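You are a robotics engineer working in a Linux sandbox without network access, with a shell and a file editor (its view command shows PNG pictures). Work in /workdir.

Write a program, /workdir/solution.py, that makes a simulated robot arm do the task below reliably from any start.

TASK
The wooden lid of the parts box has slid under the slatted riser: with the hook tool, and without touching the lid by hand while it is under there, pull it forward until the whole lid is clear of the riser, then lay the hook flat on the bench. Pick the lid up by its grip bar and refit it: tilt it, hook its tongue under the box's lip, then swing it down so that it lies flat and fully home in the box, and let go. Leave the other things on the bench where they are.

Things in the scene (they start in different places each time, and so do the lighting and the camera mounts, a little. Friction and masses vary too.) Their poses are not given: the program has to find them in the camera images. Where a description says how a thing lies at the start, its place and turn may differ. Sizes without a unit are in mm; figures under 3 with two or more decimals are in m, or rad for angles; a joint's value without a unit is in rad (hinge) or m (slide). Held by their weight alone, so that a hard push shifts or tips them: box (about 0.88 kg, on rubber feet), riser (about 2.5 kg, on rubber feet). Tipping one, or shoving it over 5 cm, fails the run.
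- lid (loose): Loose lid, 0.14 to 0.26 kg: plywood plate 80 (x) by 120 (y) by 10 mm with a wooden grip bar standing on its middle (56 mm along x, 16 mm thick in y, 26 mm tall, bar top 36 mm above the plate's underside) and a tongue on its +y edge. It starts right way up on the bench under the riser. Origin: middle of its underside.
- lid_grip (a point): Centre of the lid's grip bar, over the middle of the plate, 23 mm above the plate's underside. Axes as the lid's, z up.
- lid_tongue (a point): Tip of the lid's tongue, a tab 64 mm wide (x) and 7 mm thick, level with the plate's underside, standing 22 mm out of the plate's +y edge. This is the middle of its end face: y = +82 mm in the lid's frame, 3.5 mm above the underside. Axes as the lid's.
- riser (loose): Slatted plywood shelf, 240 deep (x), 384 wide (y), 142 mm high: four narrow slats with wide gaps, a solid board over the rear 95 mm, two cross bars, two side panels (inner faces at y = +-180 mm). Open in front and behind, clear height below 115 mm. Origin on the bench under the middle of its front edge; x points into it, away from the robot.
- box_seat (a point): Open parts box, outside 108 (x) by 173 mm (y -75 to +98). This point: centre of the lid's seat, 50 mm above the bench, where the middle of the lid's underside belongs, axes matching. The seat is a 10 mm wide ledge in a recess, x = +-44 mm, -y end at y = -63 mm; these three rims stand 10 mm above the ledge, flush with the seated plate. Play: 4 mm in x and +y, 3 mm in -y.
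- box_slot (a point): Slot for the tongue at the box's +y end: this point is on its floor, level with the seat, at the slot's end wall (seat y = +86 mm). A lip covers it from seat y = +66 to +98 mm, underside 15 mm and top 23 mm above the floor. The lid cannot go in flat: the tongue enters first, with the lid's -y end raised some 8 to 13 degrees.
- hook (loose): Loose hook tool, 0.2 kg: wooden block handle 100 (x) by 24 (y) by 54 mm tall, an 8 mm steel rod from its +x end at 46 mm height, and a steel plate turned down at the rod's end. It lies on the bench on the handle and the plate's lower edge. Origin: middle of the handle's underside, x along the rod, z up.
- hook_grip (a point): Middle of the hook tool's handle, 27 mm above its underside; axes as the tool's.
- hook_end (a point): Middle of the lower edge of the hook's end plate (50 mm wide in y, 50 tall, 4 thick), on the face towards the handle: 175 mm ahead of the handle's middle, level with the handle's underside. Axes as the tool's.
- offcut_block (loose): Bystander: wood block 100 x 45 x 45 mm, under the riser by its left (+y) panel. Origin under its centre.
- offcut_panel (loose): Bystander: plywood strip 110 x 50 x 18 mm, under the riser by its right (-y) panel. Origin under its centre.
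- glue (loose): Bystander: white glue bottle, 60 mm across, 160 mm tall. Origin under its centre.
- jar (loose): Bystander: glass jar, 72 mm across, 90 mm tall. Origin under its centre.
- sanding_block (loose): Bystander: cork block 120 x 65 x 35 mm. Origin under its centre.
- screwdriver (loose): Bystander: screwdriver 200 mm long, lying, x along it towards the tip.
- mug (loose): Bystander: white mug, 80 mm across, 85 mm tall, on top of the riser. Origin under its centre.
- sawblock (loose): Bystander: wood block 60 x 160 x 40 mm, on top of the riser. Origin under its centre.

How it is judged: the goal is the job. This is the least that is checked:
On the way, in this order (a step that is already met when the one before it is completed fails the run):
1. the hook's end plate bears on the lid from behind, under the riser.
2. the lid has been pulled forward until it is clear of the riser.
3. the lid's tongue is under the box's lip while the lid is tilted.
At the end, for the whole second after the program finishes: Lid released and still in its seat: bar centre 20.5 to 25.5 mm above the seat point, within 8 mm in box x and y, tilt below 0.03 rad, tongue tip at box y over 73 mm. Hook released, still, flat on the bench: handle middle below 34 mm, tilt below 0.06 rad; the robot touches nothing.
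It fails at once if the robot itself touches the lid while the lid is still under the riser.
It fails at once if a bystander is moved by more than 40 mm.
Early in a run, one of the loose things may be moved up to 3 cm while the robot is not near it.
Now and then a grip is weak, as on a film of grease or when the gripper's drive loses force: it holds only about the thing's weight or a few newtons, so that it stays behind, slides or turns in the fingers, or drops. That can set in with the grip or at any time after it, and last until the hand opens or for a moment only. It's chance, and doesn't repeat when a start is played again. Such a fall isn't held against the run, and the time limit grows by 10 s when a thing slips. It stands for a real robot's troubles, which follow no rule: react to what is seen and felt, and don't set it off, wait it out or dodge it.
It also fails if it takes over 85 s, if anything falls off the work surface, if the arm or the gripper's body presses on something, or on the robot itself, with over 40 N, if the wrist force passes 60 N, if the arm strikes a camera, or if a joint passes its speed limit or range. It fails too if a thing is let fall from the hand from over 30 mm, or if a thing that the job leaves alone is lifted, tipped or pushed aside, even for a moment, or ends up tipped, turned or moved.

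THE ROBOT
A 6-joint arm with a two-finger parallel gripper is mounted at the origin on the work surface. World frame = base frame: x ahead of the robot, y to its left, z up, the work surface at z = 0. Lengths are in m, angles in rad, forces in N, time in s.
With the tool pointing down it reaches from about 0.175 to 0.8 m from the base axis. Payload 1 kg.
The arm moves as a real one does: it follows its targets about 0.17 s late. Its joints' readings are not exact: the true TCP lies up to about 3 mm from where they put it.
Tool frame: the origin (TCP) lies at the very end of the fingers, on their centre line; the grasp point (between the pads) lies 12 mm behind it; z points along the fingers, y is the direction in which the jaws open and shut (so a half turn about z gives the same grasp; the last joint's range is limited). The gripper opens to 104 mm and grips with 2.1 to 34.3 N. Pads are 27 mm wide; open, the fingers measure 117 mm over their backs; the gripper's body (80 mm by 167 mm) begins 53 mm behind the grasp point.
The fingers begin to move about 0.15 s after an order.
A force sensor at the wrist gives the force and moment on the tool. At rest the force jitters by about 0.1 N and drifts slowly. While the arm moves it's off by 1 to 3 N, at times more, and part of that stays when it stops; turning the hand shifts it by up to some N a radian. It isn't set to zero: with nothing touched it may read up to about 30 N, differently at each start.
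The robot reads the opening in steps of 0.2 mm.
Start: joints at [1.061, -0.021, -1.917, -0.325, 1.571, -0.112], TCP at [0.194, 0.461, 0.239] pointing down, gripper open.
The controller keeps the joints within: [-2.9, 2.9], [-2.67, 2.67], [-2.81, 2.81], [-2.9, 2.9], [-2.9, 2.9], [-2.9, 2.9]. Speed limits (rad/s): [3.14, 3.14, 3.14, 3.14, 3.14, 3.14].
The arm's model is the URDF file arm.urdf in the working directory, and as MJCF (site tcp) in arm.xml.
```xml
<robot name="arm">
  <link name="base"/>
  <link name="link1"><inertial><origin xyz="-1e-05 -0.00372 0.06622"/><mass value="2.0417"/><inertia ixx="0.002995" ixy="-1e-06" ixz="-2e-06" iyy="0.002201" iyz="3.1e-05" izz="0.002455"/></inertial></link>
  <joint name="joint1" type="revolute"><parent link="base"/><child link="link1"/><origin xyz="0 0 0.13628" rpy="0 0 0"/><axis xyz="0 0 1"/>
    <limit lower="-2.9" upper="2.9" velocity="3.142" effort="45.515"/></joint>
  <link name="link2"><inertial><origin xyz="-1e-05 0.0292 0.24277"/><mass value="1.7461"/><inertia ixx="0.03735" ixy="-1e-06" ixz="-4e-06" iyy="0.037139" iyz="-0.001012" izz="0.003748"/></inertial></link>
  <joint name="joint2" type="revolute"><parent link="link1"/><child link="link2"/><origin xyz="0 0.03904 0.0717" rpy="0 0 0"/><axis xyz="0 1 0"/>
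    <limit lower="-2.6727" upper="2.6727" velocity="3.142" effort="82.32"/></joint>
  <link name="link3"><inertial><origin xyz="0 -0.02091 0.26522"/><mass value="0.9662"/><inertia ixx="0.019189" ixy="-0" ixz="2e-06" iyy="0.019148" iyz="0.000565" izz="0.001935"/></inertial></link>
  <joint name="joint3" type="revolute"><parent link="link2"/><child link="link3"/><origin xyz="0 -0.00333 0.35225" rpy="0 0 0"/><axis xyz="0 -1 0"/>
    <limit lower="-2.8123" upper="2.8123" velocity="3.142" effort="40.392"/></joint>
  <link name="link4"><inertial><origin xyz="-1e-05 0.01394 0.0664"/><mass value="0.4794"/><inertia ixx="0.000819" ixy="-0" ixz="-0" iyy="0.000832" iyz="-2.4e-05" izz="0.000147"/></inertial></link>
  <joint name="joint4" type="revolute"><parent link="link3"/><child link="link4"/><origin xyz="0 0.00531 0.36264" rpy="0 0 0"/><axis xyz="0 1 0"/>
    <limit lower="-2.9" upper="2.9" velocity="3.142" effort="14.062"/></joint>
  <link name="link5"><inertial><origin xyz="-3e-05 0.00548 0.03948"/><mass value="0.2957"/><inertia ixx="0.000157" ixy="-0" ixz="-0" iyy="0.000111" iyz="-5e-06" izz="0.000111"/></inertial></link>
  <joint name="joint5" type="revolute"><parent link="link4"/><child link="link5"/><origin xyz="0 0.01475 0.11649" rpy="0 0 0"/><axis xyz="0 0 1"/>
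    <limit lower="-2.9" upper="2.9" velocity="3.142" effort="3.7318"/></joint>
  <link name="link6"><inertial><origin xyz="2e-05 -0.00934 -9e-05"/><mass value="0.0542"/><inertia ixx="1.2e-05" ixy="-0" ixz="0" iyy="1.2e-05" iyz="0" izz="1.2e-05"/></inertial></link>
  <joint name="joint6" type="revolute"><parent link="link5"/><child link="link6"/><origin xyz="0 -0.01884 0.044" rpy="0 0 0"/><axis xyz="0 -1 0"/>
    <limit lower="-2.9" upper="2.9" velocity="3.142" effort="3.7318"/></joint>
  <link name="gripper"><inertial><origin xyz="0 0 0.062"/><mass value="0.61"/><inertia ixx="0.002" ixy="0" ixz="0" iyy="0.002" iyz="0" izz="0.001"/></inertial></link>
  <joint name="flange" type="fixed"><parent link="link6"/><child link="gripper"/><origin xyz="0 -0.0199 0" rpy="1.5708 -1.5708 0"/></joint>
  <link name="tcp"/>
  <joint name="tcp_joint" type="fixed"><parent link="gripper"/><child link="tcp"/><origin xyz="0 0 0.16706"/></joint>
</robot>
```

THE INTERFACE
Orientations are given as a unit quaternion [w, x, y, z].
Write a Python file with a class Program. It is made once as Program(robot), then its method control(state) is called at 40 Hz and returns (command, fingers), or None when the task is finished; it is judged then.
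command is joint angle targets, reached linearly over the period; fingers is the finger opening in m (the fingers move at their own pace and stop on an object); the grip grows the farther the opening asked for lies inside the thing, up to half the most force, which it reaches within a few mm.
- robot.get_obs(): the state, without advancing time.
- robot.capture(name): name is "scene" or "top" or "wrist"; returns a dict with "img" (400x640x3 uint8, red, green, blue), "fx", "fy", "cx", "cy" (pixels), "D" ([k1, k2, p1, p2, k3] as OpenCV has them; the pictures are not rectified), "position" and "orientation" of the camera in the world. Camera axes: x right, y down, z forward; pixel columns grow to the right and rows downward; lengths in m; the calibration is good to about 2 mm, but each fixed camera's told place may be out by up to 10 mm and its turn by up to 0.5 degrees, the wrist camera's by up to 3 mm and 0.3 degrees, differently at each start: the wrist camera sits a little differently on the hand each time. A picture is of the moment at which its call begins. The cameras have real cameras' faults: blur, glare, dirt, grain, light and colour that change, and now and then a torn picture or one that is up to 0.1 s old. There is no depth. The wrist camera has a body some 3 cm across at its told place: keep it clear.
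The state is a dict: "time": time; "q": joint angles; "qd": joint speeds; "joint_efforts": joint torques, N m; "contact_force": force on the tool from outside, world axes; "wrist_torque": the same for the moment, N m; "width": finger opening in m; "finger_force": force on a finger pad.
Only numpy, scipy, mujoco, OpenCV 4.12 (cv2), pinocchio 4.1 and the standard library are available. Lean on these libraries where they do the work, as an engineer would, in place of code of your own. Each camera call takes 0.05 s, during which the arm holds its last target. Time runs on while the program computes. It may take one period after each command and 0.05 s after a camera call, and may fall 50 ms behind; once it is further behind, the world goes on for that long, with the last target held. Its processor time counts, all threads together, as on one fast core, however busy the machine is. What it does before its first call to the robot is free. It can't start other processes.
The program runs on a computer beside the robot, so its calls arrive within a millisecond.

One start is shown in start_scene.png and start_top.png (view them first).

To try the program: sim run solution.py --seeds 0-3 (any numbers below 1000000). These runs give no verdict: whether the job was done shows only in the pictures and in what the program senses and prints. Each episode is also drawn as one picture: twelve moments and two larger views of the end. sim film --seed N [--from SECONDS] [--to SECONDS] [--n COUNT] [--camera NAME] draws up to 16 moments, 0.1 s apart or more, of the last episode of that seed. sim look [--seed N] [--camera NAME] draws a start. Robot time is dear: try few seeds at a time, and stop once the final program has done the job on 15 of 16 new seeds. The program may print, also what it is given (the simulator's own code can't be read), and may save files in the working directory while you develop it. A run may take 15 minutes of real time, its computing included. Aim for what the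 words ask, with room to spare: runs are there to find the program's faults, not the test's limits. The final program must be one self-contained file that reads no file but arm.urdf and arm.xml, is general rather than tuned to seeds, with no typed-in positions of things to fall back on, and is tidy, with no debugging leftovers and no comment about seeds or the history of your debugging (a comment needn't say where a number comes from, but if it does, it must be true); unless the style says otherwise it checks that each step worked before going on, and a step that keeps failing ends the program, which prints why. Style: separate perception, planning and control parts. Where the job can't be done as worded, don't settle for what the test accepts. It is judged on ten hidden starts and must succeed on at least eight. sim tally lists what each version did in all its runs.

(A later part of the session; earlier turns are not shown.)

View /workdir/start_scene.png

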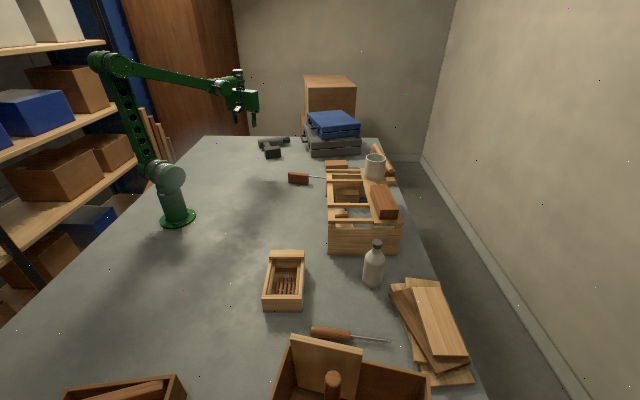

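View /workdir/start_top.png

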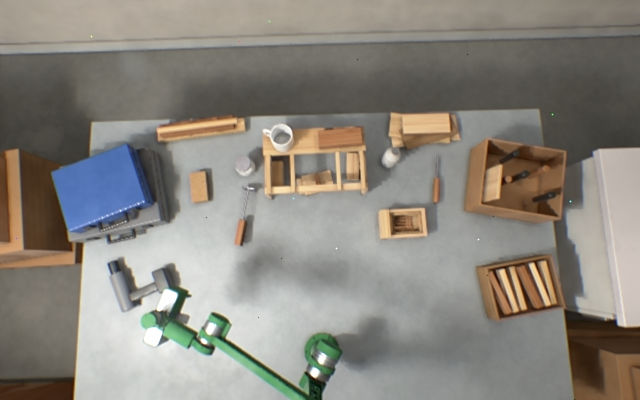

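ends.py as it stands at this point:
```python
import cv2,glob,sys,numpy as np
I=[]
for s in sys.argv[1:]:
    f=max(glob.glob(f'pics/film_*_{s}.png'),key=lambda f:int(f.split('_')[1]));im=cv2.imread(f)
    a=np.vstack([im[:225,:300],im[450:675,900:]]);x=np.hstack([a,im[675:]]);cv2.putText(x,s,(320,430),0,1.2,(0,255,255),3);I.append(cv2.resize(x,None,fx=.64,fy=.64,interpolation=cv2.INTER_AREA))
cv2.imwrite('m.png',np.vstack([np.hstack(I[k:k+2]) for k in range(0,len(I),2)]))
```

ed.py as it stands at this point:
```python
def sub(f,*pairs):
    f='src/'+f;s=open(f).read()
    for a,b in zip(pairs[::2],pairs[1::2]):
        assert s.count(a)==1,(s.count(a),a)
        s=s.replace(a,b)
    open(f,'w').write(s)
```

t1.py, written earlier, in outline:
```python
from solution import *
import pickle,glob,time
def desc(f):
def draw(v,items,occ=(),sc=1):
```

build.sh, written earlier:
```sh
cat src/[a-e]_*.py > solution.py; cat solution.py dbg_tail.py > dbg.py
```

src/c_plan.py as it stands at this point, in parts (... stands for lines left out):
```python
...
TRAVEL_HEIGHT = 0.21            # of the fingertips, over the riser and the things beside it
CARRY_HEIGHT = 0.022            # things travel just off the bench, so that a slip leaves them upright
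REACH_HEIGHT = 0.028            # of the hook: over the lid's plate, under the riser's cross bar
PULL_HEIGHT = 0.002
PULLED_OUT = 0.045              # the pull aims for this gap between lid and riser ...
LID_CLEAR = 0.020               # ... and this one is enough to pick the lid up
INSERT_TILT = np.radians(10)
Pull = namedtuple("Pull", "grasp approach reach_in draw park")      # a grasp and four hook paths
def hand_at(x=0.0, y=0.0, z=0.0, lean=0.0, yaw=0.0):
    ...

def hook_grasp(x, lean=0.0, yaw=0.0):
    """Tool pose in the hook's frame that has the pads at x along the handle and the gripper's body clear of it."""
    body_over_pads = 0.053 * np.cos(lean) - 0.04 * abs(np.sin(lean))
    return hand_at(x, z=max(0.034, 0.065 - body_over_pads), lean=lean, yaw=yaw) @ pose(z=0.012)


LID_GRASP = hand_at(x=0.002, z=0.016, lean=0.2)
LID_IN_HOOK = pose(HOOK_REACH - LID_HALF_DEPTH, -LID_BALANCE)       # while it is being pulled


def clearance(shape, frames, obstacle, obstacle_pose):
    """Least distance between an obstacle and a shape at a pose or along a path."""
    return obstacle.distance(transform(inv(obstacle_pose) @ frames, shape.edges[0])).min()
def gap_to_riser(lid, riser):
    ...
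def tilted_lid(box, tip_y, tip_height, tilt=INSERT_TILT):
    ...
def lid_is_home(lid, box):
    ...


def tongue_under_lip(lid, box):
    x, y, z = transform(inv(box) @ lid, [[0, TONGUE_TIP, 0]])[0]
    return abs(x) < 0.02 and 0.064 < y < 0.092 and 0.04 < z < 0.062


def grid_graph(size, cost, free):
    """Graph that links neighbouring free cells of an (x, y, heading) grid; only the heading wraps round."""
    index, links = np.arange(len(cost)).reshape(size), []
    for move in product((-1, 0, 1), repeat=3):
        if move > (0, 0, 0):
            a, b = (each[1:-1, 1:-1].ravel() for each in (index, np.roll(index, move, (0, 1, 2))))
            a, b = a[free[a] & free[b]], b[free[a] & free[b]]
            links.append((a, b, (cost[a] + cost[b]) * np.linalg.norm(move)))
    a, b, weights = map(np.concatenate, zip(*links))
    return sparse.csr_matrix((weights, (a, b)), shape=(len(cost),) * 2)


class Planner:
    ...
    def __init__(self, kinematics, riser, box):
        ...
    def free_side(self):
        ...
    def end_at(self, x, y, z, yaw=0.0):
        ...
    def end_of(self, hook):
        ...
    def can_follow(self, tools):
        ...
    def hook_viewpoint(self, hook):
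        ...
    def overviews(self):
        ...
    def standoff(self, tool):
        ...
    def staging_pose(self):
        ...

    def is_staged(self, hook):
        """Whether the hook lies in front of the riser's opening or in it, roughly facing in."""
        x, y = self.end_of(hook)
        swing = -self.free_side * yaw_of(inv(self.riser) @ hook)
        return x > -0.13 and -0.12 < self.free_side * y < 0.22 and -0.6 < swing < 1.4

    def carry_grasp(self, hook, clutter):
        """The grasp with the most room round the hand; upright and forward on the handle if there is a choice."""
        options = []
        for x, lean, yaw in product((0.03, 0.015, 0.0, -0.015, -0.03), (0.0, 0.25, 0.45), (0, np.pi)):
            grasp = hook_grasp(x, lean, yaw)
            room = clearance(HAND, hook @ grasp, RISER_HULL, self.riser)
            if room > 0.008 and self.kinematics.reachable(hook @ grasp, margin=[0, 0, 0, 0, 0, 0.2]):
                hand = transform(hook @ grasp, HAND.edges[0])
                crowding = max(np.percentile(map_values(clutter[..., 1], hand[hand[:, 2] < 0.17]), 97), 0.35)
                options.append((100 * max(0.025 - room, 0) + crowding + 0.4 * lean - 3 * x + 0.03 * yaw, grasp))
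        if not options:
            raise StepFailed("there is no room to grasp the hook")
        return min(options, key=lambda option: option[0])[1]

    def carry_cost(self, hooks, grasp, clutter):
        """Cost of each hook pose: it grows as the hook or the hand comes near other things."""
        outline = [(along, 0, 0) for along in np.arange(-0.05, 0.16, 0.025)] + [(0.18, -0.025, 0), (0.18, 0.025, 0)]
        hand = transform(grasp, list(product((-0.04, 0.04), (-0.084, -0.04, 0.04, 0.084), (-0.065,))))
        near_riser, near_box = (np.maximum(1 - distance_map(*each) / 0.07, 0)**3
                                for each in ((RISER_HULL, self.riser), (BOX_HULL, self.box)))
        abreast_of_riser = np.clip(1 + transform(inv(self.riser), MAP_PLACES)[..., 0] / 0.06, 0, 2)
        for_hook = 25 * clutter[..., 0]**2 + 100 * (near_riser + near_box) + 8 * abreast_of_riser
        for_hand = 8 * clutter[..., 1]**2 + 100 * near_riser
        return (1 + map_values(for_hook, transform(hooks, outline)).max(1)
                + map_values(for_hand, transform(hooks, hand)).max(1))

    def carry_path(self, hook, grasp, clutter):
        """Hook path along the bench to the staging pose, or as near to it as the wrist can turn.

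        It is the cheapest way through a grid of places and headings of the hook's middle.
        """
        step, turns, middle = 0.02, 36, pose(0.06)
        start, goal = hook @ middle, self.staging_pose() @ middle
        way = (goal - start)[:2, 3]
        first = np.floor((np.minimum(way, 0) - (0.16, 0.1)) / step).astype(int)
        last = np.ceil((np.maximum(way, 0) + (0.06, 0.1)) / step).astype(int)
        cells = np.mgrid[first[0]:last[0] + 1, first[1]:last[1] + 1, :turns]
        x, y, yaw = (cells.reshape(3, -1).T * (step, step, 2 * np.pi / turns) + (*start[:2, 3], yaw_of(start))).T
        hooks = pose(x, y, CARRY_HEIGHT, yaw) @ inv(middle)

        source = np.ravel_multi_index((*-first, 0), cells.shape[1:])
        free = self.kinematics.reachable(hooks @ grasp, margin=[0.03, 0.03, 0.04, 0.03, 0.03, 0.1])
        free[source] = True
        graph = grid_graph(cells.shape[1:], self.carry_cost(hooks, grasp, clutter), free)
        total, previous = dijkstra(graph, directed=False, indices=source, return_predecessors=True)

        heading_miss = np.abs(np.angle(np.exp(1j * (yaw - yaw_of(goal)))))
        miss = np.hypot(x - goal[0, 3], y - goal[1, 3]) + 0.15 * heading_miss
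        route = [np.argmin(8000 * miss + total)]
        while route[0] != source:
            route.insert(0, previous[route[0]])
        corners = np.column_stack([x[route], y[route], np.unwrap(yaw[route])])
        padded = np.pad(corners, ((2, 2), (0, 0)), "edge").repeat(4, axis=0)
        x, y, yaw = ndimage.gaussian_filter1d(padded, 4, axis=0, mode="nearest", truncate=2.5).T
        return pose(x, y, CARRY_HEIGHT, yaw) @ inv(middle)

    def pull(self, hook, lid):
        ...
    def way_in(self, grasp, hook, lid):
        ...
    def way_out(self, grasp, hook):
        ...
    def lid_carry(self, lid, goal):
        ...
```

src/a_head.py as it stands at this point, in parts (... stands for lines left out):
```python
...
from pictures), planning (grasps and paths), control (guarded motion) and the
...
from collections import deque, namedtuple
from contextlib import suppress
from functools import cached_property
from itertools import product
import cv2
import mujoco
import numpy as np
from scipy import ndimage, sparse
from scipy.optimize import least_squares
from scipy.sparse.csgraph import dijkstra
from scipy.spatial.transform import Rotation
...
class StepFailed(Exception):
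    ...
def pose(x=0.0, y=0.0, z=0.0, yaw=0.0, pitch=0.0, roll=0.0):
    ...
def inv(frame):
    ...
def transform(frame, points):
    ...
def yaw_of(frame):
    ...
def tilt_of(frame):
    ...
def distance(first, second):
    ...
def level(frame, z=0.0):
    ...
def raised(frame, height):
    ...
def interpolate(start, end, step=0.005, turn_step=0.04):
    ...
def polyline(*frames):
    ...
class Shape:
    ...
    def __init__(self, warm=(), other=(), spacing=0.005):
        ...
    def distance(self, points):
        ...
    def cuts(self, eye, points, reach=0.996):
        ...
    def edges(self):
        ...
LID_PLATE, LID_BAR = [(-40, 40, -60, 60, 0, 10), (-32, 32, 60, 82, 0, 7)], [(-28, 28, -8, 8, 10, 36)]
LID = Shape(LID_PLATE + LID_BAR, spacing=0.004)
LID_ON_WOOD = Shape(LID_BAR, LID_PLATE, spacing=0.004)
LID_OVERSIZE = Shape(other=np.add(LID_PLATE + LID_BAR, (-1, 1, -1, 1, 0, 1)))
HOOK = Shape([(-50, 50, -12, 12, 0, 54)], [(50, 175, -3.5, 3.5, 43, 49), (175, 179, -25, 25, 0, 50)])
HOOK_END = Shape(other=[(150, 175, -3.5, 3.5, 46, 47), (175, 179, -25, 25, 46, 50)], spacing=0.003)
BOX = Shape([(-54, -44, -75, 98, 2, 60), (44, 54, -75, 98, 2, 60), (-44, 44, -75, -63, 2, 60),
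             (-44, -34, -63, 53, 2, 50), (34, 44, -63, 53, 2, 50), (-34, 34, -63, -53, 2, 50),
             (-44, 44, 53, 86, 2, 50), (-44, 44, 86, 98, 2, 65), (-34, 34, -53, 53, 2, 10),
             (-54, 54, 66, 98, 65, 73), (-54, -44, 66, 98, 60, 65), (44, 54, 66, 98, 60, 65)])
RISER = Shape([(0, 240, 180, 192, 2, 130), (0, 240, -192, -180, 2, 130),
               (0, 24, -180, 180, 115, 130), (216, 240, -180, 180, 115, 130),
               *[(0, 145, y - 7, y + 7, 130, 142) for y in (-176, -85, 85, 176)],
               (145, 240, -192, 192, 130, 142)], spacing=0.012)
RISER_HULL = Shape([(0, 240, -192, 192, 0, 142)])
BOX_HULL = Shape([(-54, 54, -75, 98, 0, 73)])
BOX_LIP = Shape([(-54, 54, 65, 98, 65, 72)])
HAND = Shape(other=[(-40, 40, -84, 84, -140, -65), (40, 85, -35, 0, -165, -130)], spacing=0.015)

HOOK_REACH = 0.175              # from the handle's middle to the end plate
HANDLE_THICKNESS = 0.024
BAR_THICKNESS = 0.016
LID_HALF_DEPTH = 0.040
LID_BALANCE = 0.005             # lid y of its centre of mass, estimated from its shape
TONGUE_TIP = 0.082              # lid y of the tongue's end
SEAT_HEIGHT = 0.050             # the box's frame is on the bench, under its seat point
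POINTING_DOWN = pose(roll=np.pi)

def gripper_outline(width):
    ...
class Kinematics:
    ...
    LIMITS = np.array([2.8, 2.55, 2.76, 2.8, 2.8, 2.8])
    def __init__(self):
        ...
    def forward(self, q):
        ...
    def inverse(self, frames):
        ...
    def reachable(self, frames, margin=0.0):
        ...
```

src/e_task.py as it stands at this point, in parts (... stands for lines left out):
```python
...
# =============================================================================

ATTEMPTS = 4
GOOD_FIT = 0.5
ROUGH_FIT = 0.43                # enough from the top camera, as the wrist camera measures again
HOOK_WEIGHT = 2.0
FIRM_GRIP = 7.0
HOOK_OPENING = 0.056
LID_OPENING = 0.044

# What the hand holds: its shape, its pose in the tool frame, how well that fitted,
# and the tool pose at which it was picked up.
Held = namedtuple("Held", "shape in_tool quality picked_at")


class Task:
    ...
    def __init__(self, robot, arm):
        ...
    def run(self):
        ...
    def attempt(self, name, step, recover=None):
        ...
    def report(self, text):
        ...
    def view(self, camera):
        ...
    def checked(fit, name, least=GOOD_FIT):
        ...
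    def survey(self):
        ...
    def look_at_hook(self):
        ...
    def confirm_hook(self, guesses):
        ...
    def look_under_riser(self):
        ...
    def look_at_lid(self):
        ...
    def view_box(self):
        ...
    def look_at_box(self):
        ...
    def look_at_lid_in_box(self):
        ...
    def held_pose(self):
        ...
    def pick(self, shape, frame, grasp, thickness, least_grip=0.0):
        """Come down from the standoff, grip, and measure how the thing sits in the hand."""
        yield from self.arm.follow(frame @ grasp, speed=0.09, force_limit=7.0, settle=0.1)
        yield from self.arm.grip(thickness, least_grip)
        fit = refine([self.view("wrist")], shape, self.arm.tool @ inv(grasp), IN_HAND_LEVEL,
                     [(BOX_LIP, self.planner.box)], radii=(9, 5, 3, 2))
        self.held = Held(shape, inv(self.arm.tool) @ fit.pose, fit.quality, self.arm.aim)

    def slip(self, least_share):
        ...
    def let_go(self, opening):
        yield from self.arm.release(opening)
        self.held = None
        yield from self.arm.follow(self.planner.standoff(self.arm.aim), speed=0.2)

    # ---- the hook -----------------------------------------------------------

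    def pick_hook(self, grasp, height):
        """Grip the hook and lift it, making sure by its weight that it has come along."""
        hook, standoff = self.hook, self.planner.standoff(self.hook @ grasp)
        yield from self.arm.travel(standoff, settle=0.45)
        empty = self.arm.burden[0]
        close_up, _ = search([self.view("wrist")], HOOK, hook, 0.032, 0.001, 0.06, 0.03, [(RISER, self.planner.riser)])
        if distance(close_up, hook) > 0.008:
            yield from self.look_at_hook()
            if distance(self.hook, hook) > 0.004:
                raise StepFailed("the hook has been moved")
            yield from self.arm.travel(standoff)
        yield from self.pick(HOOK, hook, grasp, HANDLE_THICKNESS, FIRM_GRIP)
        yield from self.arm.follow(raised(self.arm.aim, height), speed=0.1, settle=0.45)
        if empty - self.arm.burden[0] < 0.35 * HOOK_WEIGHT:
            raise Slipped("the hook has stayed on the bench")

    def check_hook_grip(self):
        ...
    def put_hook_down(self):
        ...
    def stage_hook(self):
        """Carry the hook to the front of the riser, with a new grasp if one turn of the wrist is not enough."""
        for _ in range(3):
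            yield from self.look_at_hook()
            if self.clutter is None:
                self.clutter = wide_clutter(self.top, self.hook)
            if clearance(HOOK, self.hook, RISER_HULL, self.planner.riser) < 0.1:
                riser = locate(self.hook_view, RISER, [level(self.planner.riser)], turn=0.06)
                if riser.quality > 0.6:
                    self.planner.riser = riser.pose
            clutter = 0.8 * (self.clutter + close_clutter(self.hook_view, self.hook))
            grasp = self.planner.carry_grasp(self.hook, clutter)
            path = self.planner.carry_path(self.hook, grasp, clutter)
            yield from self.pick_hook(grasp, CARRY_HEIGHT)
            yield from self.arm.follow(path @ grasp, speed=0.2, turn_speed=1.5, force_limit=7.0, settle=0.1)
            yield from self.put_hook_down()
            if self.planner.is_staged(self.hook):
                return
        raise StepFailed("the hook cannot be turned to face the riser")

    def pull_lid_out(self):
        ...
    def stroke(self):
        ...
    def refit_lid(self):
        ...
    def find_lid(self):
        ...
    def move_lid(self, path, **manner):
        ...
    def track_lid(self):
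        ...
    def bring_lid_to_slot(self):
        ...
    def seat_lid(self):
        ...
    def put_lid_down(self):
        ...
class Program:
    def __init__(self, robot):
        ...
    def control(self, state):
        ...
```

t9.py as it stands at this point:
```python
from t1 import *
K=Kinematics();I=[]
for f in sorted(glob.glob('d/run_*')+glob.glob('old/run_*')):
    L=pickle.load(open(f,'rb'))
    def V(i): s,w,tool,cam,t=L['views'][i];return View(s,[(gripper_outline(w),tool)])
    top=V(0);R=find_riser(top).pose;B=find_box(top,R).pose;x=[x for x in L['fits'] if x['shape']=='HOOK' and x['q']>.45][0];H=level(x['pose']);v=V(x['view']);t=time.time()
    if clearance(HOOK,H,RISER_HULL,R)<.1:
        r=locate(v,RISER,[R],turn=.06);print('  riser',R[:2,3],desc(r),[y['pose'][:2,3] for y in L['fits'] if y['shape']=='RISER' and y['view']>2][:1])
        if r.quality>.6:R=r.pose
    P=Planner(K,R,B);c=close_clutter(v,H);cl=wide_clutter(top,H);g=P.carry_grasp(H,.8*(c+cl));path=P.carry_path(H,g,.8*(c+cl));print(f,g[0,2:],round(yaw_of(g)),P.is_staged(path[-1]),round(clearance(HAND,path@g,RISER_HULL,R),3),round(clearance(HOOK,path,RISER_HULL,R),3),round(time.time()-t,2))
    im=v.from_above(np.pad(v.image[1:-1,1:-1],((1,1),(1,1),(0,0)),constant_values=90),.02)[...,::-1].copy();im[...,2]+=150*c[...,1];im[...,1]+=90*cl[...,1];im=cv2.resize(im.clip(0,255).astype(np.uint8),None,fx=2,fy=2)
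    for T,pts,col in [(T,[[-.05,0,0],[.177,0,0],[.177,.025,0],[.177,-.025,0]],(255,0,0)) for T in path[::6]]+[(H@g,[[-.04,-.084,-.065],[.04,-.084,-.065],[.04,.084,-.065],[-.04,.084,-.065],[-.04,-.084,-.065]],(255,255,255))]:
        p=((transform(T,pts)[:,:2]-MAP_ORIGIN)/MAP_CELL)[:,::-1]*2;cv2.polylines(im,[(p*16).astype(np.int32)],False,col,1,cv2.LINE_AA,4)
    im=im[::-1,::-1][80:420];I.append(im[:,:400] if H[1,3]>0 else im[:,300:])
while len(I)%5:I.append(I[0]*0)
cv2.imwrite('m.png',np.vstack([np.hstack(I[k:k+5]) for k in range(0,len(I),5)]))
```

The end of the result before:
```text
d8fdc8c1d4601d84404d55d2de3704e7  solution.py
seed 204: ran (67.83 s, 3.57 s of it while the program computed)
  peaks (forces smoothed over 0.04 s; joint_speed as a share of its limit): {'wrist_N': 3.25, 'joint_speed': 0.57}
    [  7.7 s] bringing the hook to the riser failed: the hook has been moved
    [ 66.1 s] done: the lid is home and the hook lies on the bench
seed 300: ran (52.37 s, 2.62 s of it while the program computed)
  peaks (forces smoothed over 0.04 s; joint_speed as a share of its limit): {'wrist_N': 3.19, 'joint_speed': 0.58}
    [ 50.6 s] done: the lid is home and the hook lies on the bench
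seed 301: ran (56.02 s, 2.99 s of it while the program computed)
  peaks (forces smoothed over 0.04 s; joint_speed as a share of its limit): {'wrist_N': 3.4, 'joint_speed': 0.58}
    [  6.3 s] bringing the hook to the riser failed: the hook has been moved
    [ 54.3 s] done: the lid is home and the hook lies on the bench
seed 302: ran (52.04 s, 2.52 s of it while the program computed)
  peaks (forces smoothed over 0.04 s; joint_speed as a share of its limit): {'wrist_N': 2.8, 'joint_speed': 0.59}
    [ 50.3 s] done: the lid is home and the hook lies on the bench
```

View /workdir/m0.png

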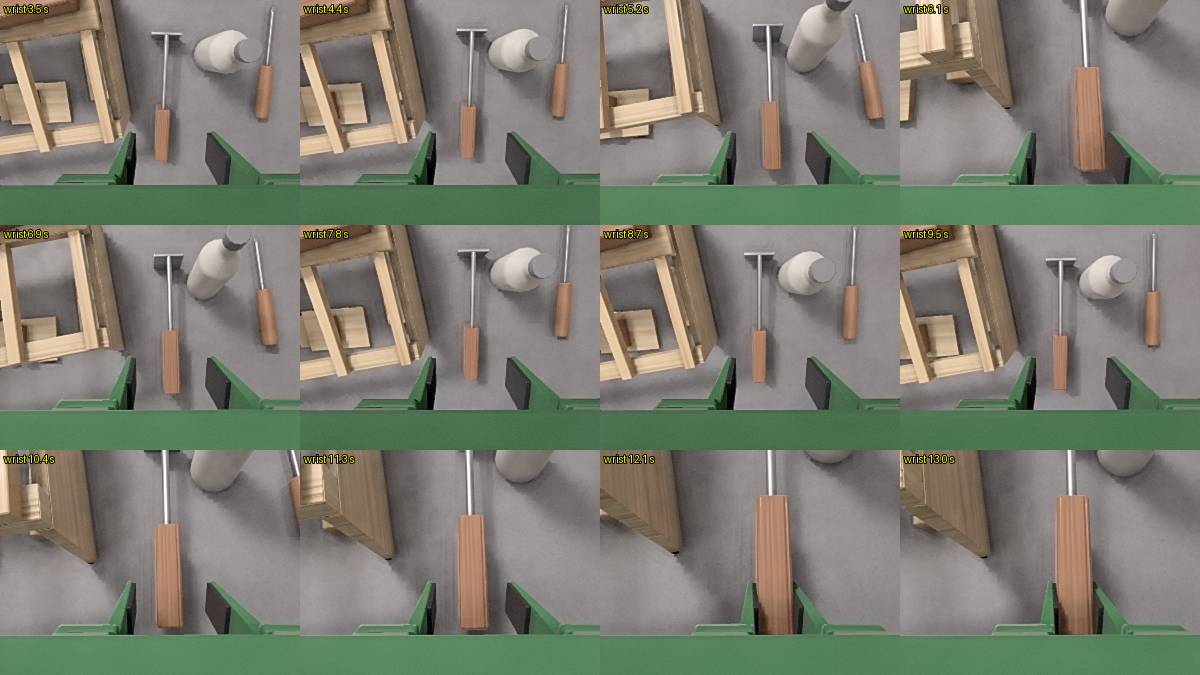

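```bash
cd /workdir; f=$(sim film --seed 204 --from 13.1 --to 14.4 --n 12 --camera top); cp $(echo $f | grep -o '/workdir[^ ]*png') m0.png; python -c "
import cv2,numpy as np
a=cv2.imread('m0.png');I=[cv2.resize(a[r*225+70:r*225+150,c*300+150:c*300+230],None,fx=4,fy=4,interpolation=cv2.INTER_CUBIC) for r in range(3) for c in range(4)];cv2.imwrite('m0.png',np.vstack([np.hstack(I[:6]),np.hstack(I[6:])]))"; seq 303 307 | xargs -P3 -I{} sh -c 'sim run solution.py --seeds {} > r{}.txt'; cat r30[3-7].txt | grep -E 'seed [0-9]+:|peaks|fail|shift|done|giving|rror'; python ends.py $(seq 300 307)
```

View /workdir/m0.png

View /workdir/m.png

```text
seed 303: ran (65.44 s, 3.09 s of it while the program computed)
  peaks (forces smoothed over 0.04 s; joint_speed as a share of its limit): {'wrist_N': 2.66, 'joint_speed': 0.59}
    [ 63.7 s] done: the lid is home and the hook lies on the bench
seed 304: ran (54.46 s, 2.88 s of it while the program computed)
  peaks (forces smoothed over 0.04 s; joint_speed as a share of its limit): {'wrist_N': 3.23, 'joint_speed': 0.59}
    [ 52.7 s] done: the lid is home and the hook lies on the bench
seed 305: ran (8.92 s, 1.45 s of it while the program computed)
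  peaks (forces smoothed over 0.04 s; joint_speed as a share of its limit): {'wrist_N': 1.33, 'joint_speed': 0.26}
    [  3.7 s] bringing the hook to the riser failed: there is no room to grasp the hook
    [  5.1 s] bringing the hook to the riser failed: there is no room to grasp the hook
    [  6.2 s] bringing the hook to the riser failed: there is no room to grasp the hook
    [  7.3 s] bringing the hook to the riser failed: there is no room to grasp the hook
    [  7.3 s] giving up: bringing the hook to the riser failed 4 times, last because there is no room to grasp the hook
seed 306: ran (60.98 s, 3.52 s of it while the program computed)
  peaks (forces smoothed over 0.04 s; joint_speed as a share of its limit): {'wrist_N': 8.66, 'joint_speed': 0.58}
    [  7.0 s] bringing the hook to the riser failed: the hook has been moved
    [ 44.0 s] refitting the lid failed: the fingers have closed on nothing
    [ 59.3 s] done: the lid is home and the hook lies on the bench
seed 307: ran (8.78 s, 1.21 s of it while the program computed)
  peaks (forces smoothed over 0.04 s; joint_speed as a share of its limit): {'wrist_N': 1.33, 'joint_speed': 0.28}
    [  3.8 s] bringing the hook to the riser failed: there is no room to grasp the hook
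    [  5.1 s] bringing the hook to the riser failed: there is no room to grasp the hook
    [  6.1 s] bringing the hook to the riser failed: there is no room to grasp the hook
    [  7.2 s] bringing the hook to the riser failed: there is no room to grasp the hook
    [  7.2 s] giving up: bringing the hook to the riser failed 4 times, last because there is no room to grasp the hook
```

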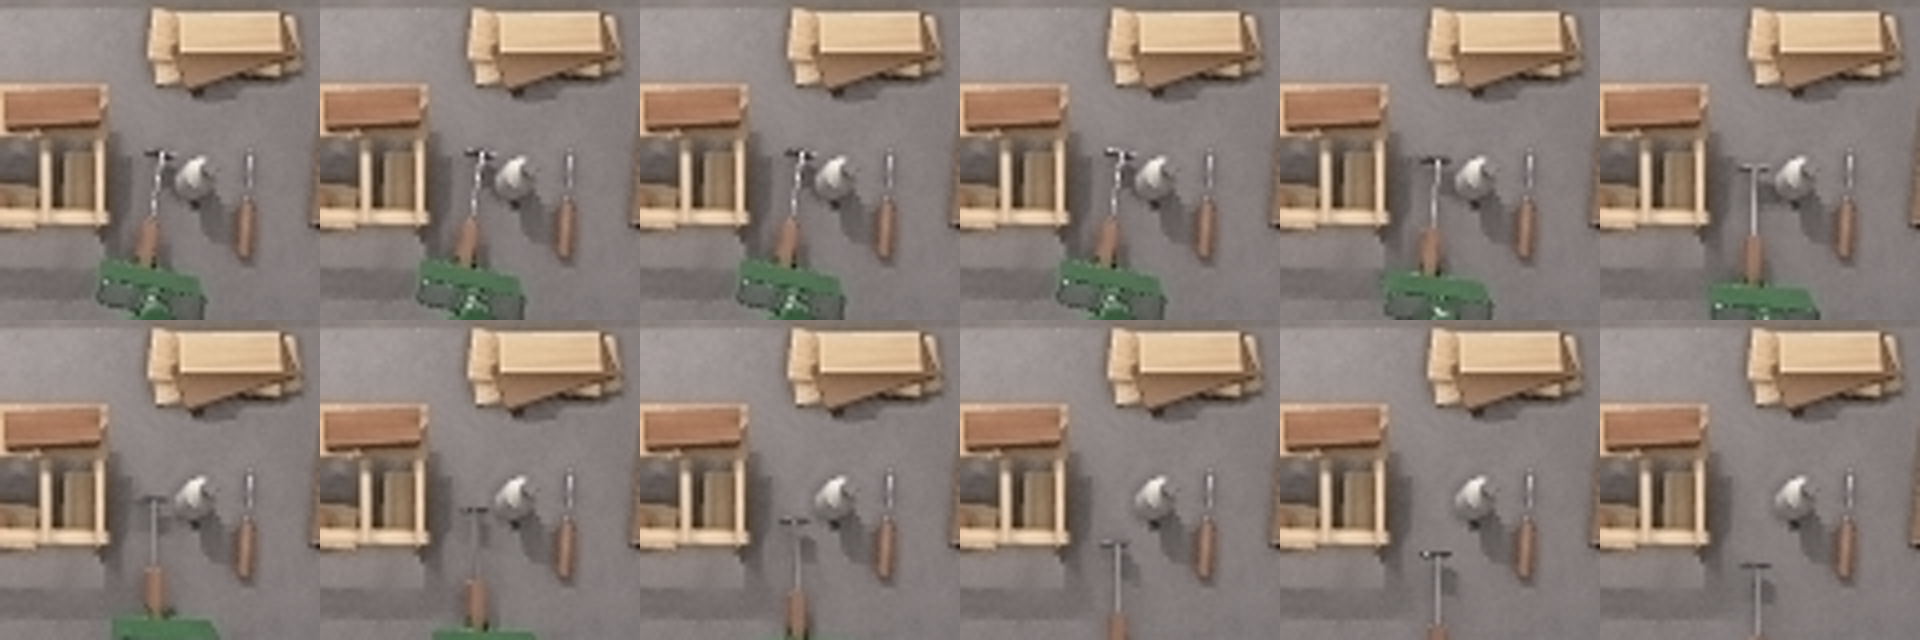

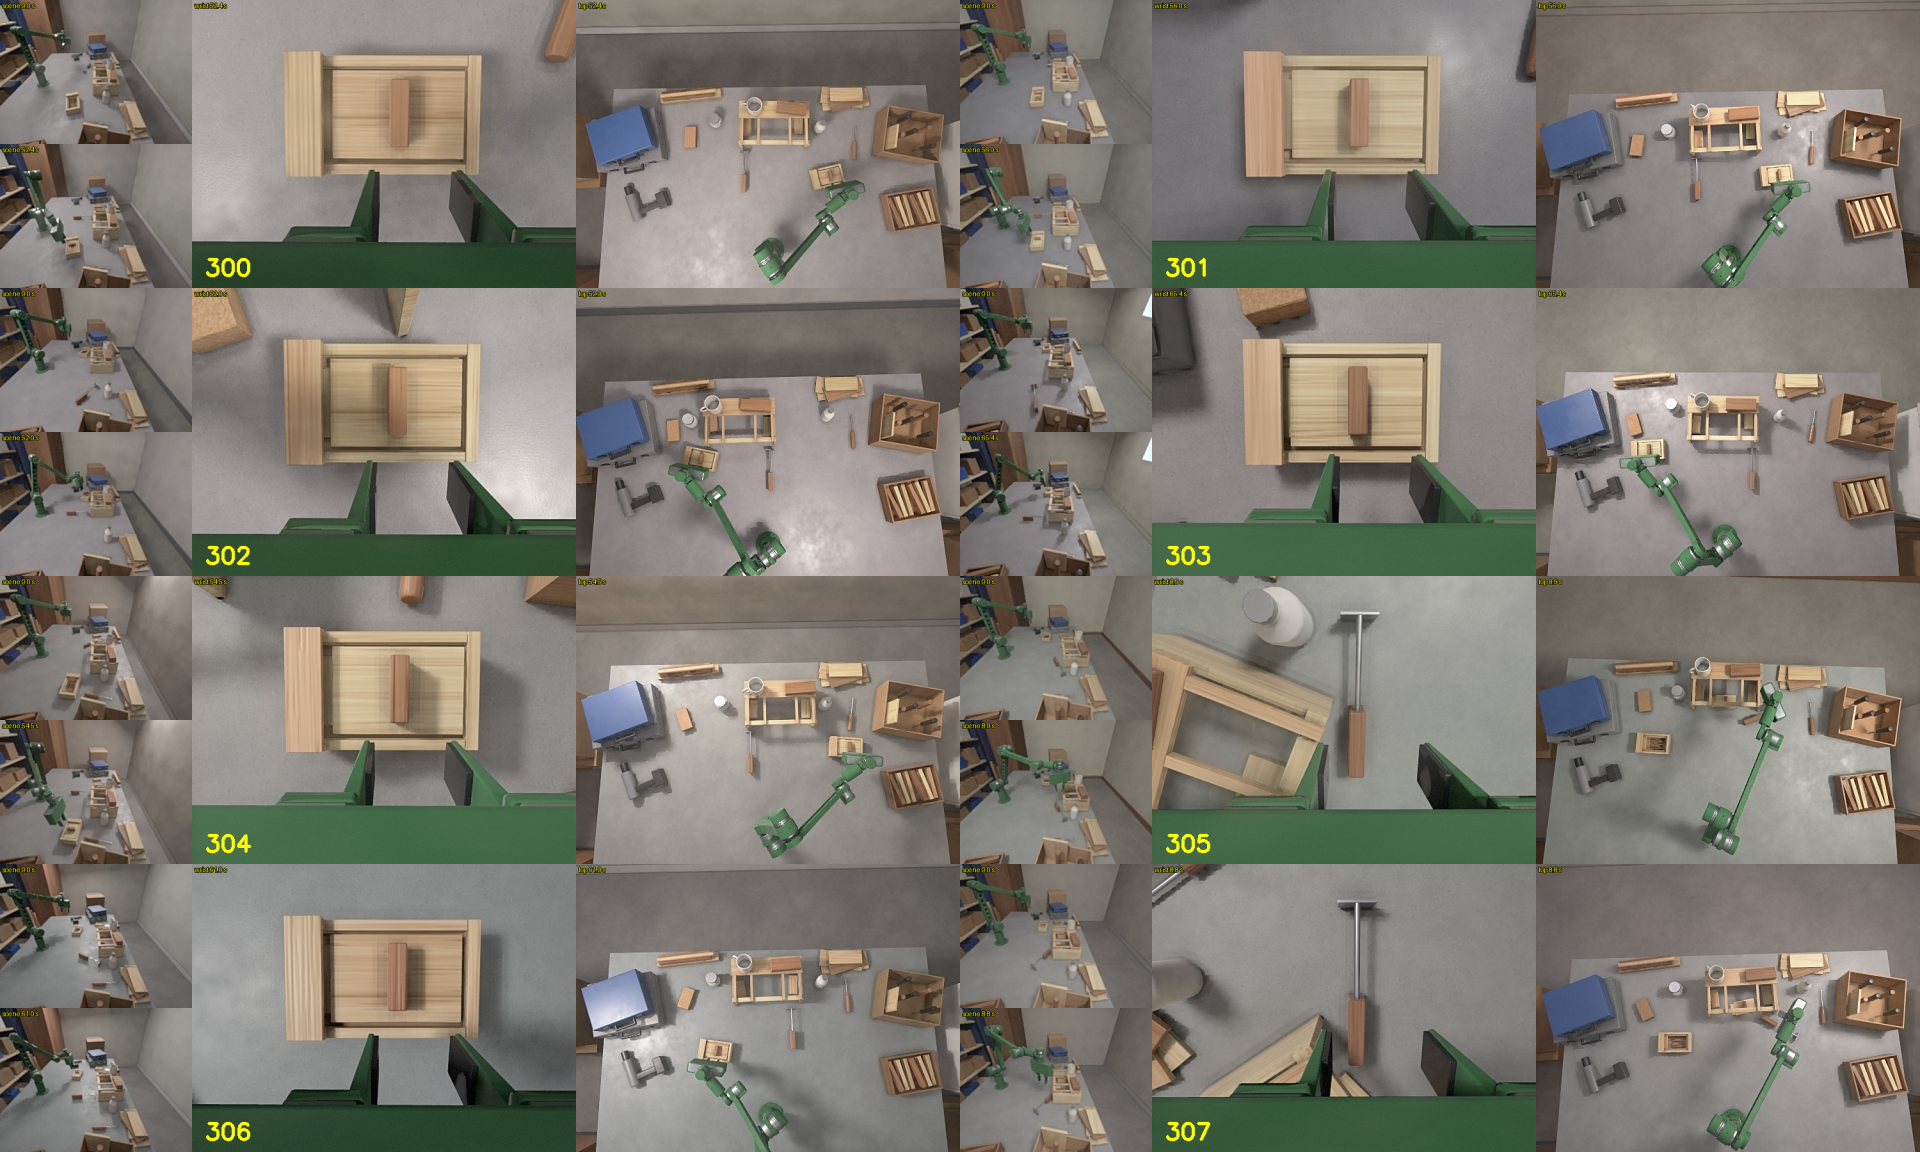

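```bash
cd /workdir; python - <<'E'
from ed import sub
s=open('src/c_plan.py').read()
a=s.index('    def carry_grasp');b=s.index('    def carry_path')
s=s[:a]+'''    def carry_grasp(self, hook, clutter):
        """The grasp with the most room round the hand, and the thickness it closes on.

        Upright and forward on the handle is best; the rod serves when the handle is hemmed in.
        """
        on_handle = [(hook_grasp(x, lean, yaw), HANDLE_THICKNESS, 0.4 * lean - 3 * x + 0.03 * yaw)
                     for x, lean, yaw in product((0.03, 0.015, 0, -0.015, -0.03), (0, 0.25, 0.45), (0, np.pi))]
        on_rod = [(rod_grasp(x, roll, yaw), ROD_THICKNESS, 0.3 + 0.4 * abs(roll) + 3 * x + 0.03 * yaw)
                  for x, roll, yaw in product((0.08, 0.11, 0.14), (0, -0.35, 0.35, -0.7, 0.7), (0, np.pi))]
        options = []
        for grasp, thickness, drawback in on_handle + on_rod:
            room = clearance(HAND, hook @ grasp, RISER_HULL, self.riser)
            if room > 0.006 and self.kinematics.reachable(hook @ grasp, margin=[0, 0, 0, 0, 0, 0.2]):
                crowding = max(np.percentile(clutter_at(clutter, transform(hook @ grasp, HAND.edges[0])), 97), 0.35)
                options.append((100 * max(0.03 - room, 0) + crowding + drawback, grasp, thickness))
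        if not options:
            raise StepFailed("there is no room to grasp the hook")
        return min(options, key=lambda option: option[0])[1:]

    def carry_cost(self, hooks, grasp, clutter):
        """Cost of each hook pose: it grows as the hook or the hand comes near other things."""
        outline = [(along, 0, 0) for along in np.arange(-0.05, 0.16, 0.025)] + [(0.18, -0.025, 0), (0.18, 0.025, 0)]
        hand = transform(grasp, list(product((-0.04, 0, 0.04), (-0.084, -0.04, 0.04, 0.084), (-0.065,))))
        outline, hand = transform(hooks, outline), transform(hooks, hand)
        near_riser, near_box = (100 * np.maximum(1 - distance_map(*each) / 0.07, 0)**3
                                for each in ((RISER_HULL, self.riser), (BOX_HULL, self.box)))
        abreast_of_riser = 8 * np.clip(1 + transform(inv(self.riser), MAP_PLACES)[..., 0] / 0.06, 0, 2)
        for_hook = 25 * clutter_at(clutter, outline)**2 + map_values(near_riser + near_box + abreast_of_riser, outline)
        for_hand = (12 * clutter_at(clutter, hand)**2 + 2 * map_values(near_riser, hand)
                    + map_values(near_box, hand) * (hand[..., 2] < 0.085))
        return 1 + for_hook.max(1) + for_hand.max(1)

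'''+s[b:]
open('src/c_plan.py','w').write(s)
sub('c_plan.py','''LID_GRASP = ''','''def rod_grasp(x, roll=0.0, yaw=0.0):
    """Tool pose in the hook's frame that has the pads at x along the rod, rolled about it."""
    return pose(x, z=ROD_HEIGHT, roll=roll) @ hand_at(yaw=yaw) @ pose(z=0.012)


LID_GRASP = ''','''def grid_graph(''','''def clutter_at(clutter, points):
    """Clutter at points: all of it counts low down, only the tall things higher up, and nothing above those."""
    low, high = (map_values(clutter[..., layer], points) for layer in (0, 1))
    return np.select([points[..., 2] < 0.055, points[..., 2] < 0.17], [low, high])


def grid_graph(''')
sub('a_head.py','BAR_THICKNESS','ROD_THICKNESS, ROD_HEIGHT = 0.008, 0.046\nBAR_THICKNESS')
sub('e_task.py','def pick_hook(self, grasp, height):','def pick_hook(self, grasp, height, thickness=HANDLE_THICKNESS):','grasp, HANDLE_THICKNESS, FIRM','grasp, thickness, FIRM',
'grasp = self.planner.carry_grasp','grasp, thickness = self.planner.carry_grasp','pick_hook(grasp, CARRY_HEIGHT)','pick_hook(grasp, CARRY_HEIGHT, thickness)',
'''        yield from self.arm.follow(frame @ grasp,''','''        self.arm.opening = thickness + FINGER_ROOM
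        yield from self.arm.follow(frame @ grasp,''','''HOOK_OPENING = 0.056
LID_OPENING = 0.044
''','''FINGER_ROOM = 0.03
HOOK_OPENING = HANDLE_THICKNESS + FINGER_ROOM
LID_OPENING = BAR_THICKNESS + FINGER_ROOM
''')
E
sh build.sh; (cat dbg.py; tail -3 peek.py) > peek2.py; for s in 305 307; do sim run peek2.py --seeds $s | grep -E 'ran|pkl' & done; wait
sed -i 's/g=P.carry_grasp/g,th=P.carry_grasp/; s/print(f,g\[0,2:\]/print(f,th,g[:2,2],g[0,3].round(3)/' t9.py; mv old/run_32737.pkl old/x32737.pkl; python t9.py
cat > t10.py <<'E'
from t1 import *
from collections import Counter
K=Kinematics();rng=np.random.default_rng(1);U=rng.uniform;C=Counter();Z=np.zeros((*MAP_SIZE,2),np.float32)
exec(open('t6.py').read().split('class A')[1].split('for n in')[0].join(['class A','']))
n=0
while n<120:
    R=pose(U(.49,.68),U(-.09,.09),0,U(-.06,.06));sd=rng.choice([-1,1]);H=pose(U(.36,.64),sd*U(.12,.48),0,U(-3.14,3.14));B=pose(U(.34,.5),-sd*U(.25,.44))
    c=clearance(HOOK,H,RISER_HULL,R)
    if not .018<c<.06 or clearance(HAND,H@hook_grasp(.03),RISER_HULL,R)>.03: continue
    n+=1;P=Planner(K,R,B);a=A();info=(n,round(c,3),(inv(R)@H)[:2,3],round(yaw_of(H),2),H[:2,3])
    try:
        go(a.travel(P.hook_viewpoint(H)));g,th=P.carry_grasp(H,Z);p=P.carry_path(H,g,Z);go(a.travel(P.standoff(H@g)));go(a.follow(H@g,.1));go(a.follow(raised(H@g,.022),.1));go(a.follow(p@g,.2,1.5));go(a.follow(level(p[-1])@g,.1));go(a.follow(P.standoff(a.aim),.2));go(a.travel(R@hand_at(.05,-.018,TRAVEL_HEIGHT,lean=.25)))
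        T=np.array(a.all);cc=[clearance(HAND,T,RISER_HULL,R),clearance(gripper_outline(th+.03),T,RISER_HULL,R),clearance(HOOK,p,RISER_HULL,R),clearance(HAND,T,BOX_HULL,B)]
        if min(cc)<.012:print('close',np.round(cc,3),th,info)
        C[th,bool(P.is_staged(p[-1]))]+=1
    except StepFailed as e: print(e,info);C['fail']+=1
print(C)
E
python t10.py
```

View /workdir/m.png

```text
seed 305: ran (5.41 s, 0.83 s of it while the program computed)
    d/run_33934.pkl
seed 307: ran (5.32 s, 0.64 s of it while the program computed)
    d/run_5377.pkl
  riser [0.6586 0.0107] [659.6  -3.5  -2.2] [-0.4 -0.   0. ] q=0.87 []
d/run_33934.pkl 0.008 [0.     0.6442] 0.14 0 True 0.02 0.038 0.58
  riser [ 0.5764 -0.0545] [570.5 -71.6  -0.3] [ 1.3 -0.   0. ] q=0.80 []
d/run_5377.pkl 0.008 [ 0. -0.] 0.11 0 True 0.054 0.0 0.5
  riser [ 0.5212 -0.0173] [517.6 -10.7  -1.7] [-1.3  0.  -0. ] q=0.93 []
d/run_56113.pkl 0.024 [ 0.435 -0.   ] -0.025 0 True 0.04 0.045 0.56
d/run_59785.pkl 0.024 [ 0. -0.] 0.03 0 True 0.094 0.062 0.5
d/run_99685.pkl 0.024 [ 0. -0.] 0.03 0 True 0.09 0.064 0.53
old/run_16033.pkl 0.024 [ 0. -0.] 0.015 0 True 0.068 0.056 0.46
old/run_28923.pkl 0.024 [ 0. -0.] 0.03 0 True 0.092 0.043 0.48
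  riser [0.6076 0.0119] [607.6  11.9  -0. ] [ 0.3 -0.   0. ] q=0.00 [array([0.6082, 0.0133])]
old/run_32524.pkl 0.024 [ 0. -0.] 0.03 0 True 0.121 0.055 0.49
old/run_33129.pkl 0.024 [ 0. -0.] 0.03 0 True 0.049 0.055 0.36
old/run_41284.pkl 0.024 [ 0. -0.] 0.03 0 True 0.129 0.055 0.53
old/run_47360.pkl 0.024 [ 0. -0.] 0.03 0 True 0.048 0.046 0.46
old/run_62188.pkl 0.024 [ 0. -0.] 0.03 0 True 0.081 0.049 0.43
old/run_76772.pkl 0.024 [ 0. -0.] 0.03 0 True 0.125 0.06 0.5
old/run_78950.pkl 0.024 [0. 0.] 0.03 3 True 0.1 0.058 0.48
old/run_97871.pkl 0.024 [ 0. -0.] 0.03 0 True 0.084 0.054 0.5
close [0.    0.017 0.048 0.331] 0.008 (27, np.float64(0.05), array([-0.0874,  0.1258]), np.float64(1.22), array([0.465 , 0.1413]))
close [0.004 0.025 0.036 0.269] 0.008 (83, np.float64(0.036), array([ 0.0042, -0.2414]), np.float64(-0.22), array([ 0.4887, -0.2302]))
there is no room to grasp the hook (96, np.float64(0.024), array([ 0.1151, -0.2541]), np.float64(2.91), array([ 0.6195, -0.2477]))
Counter({(0.008, True): 60, (0.024, True): 59, 'fail': 1})
```

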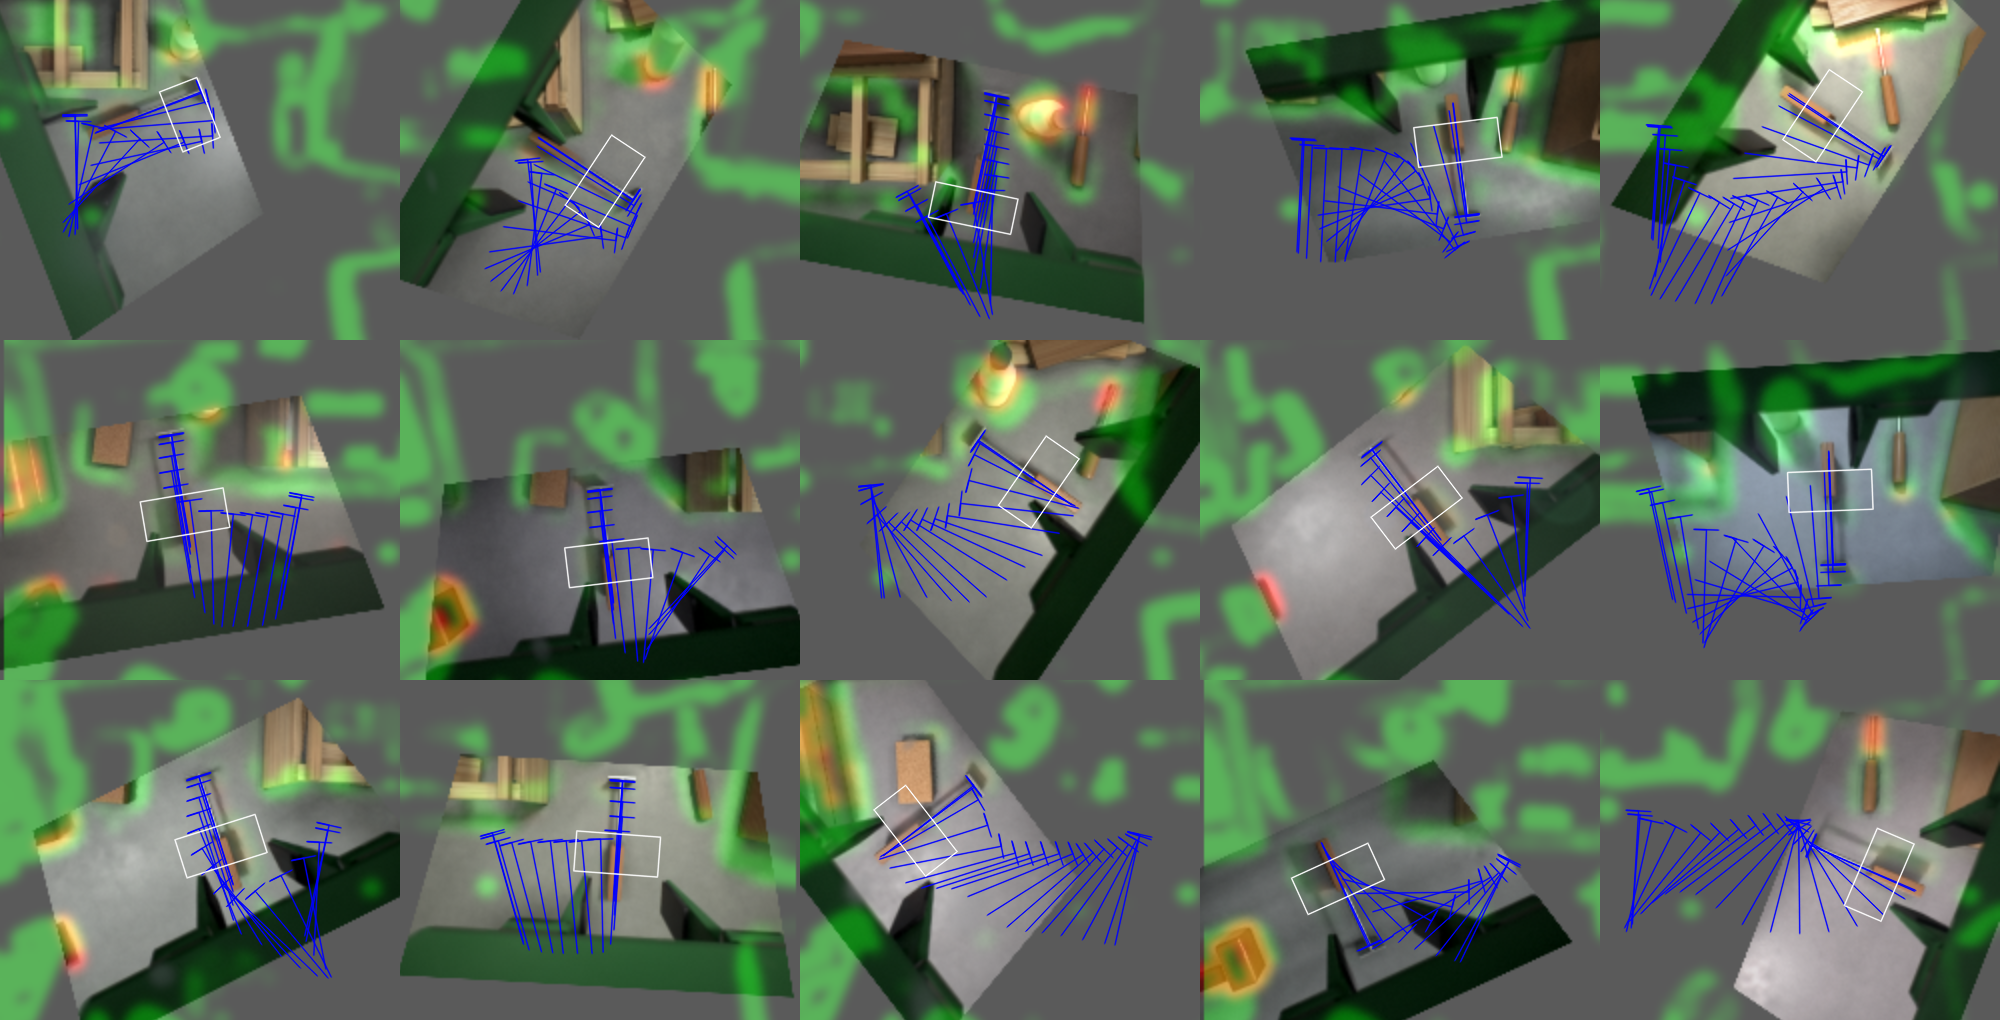

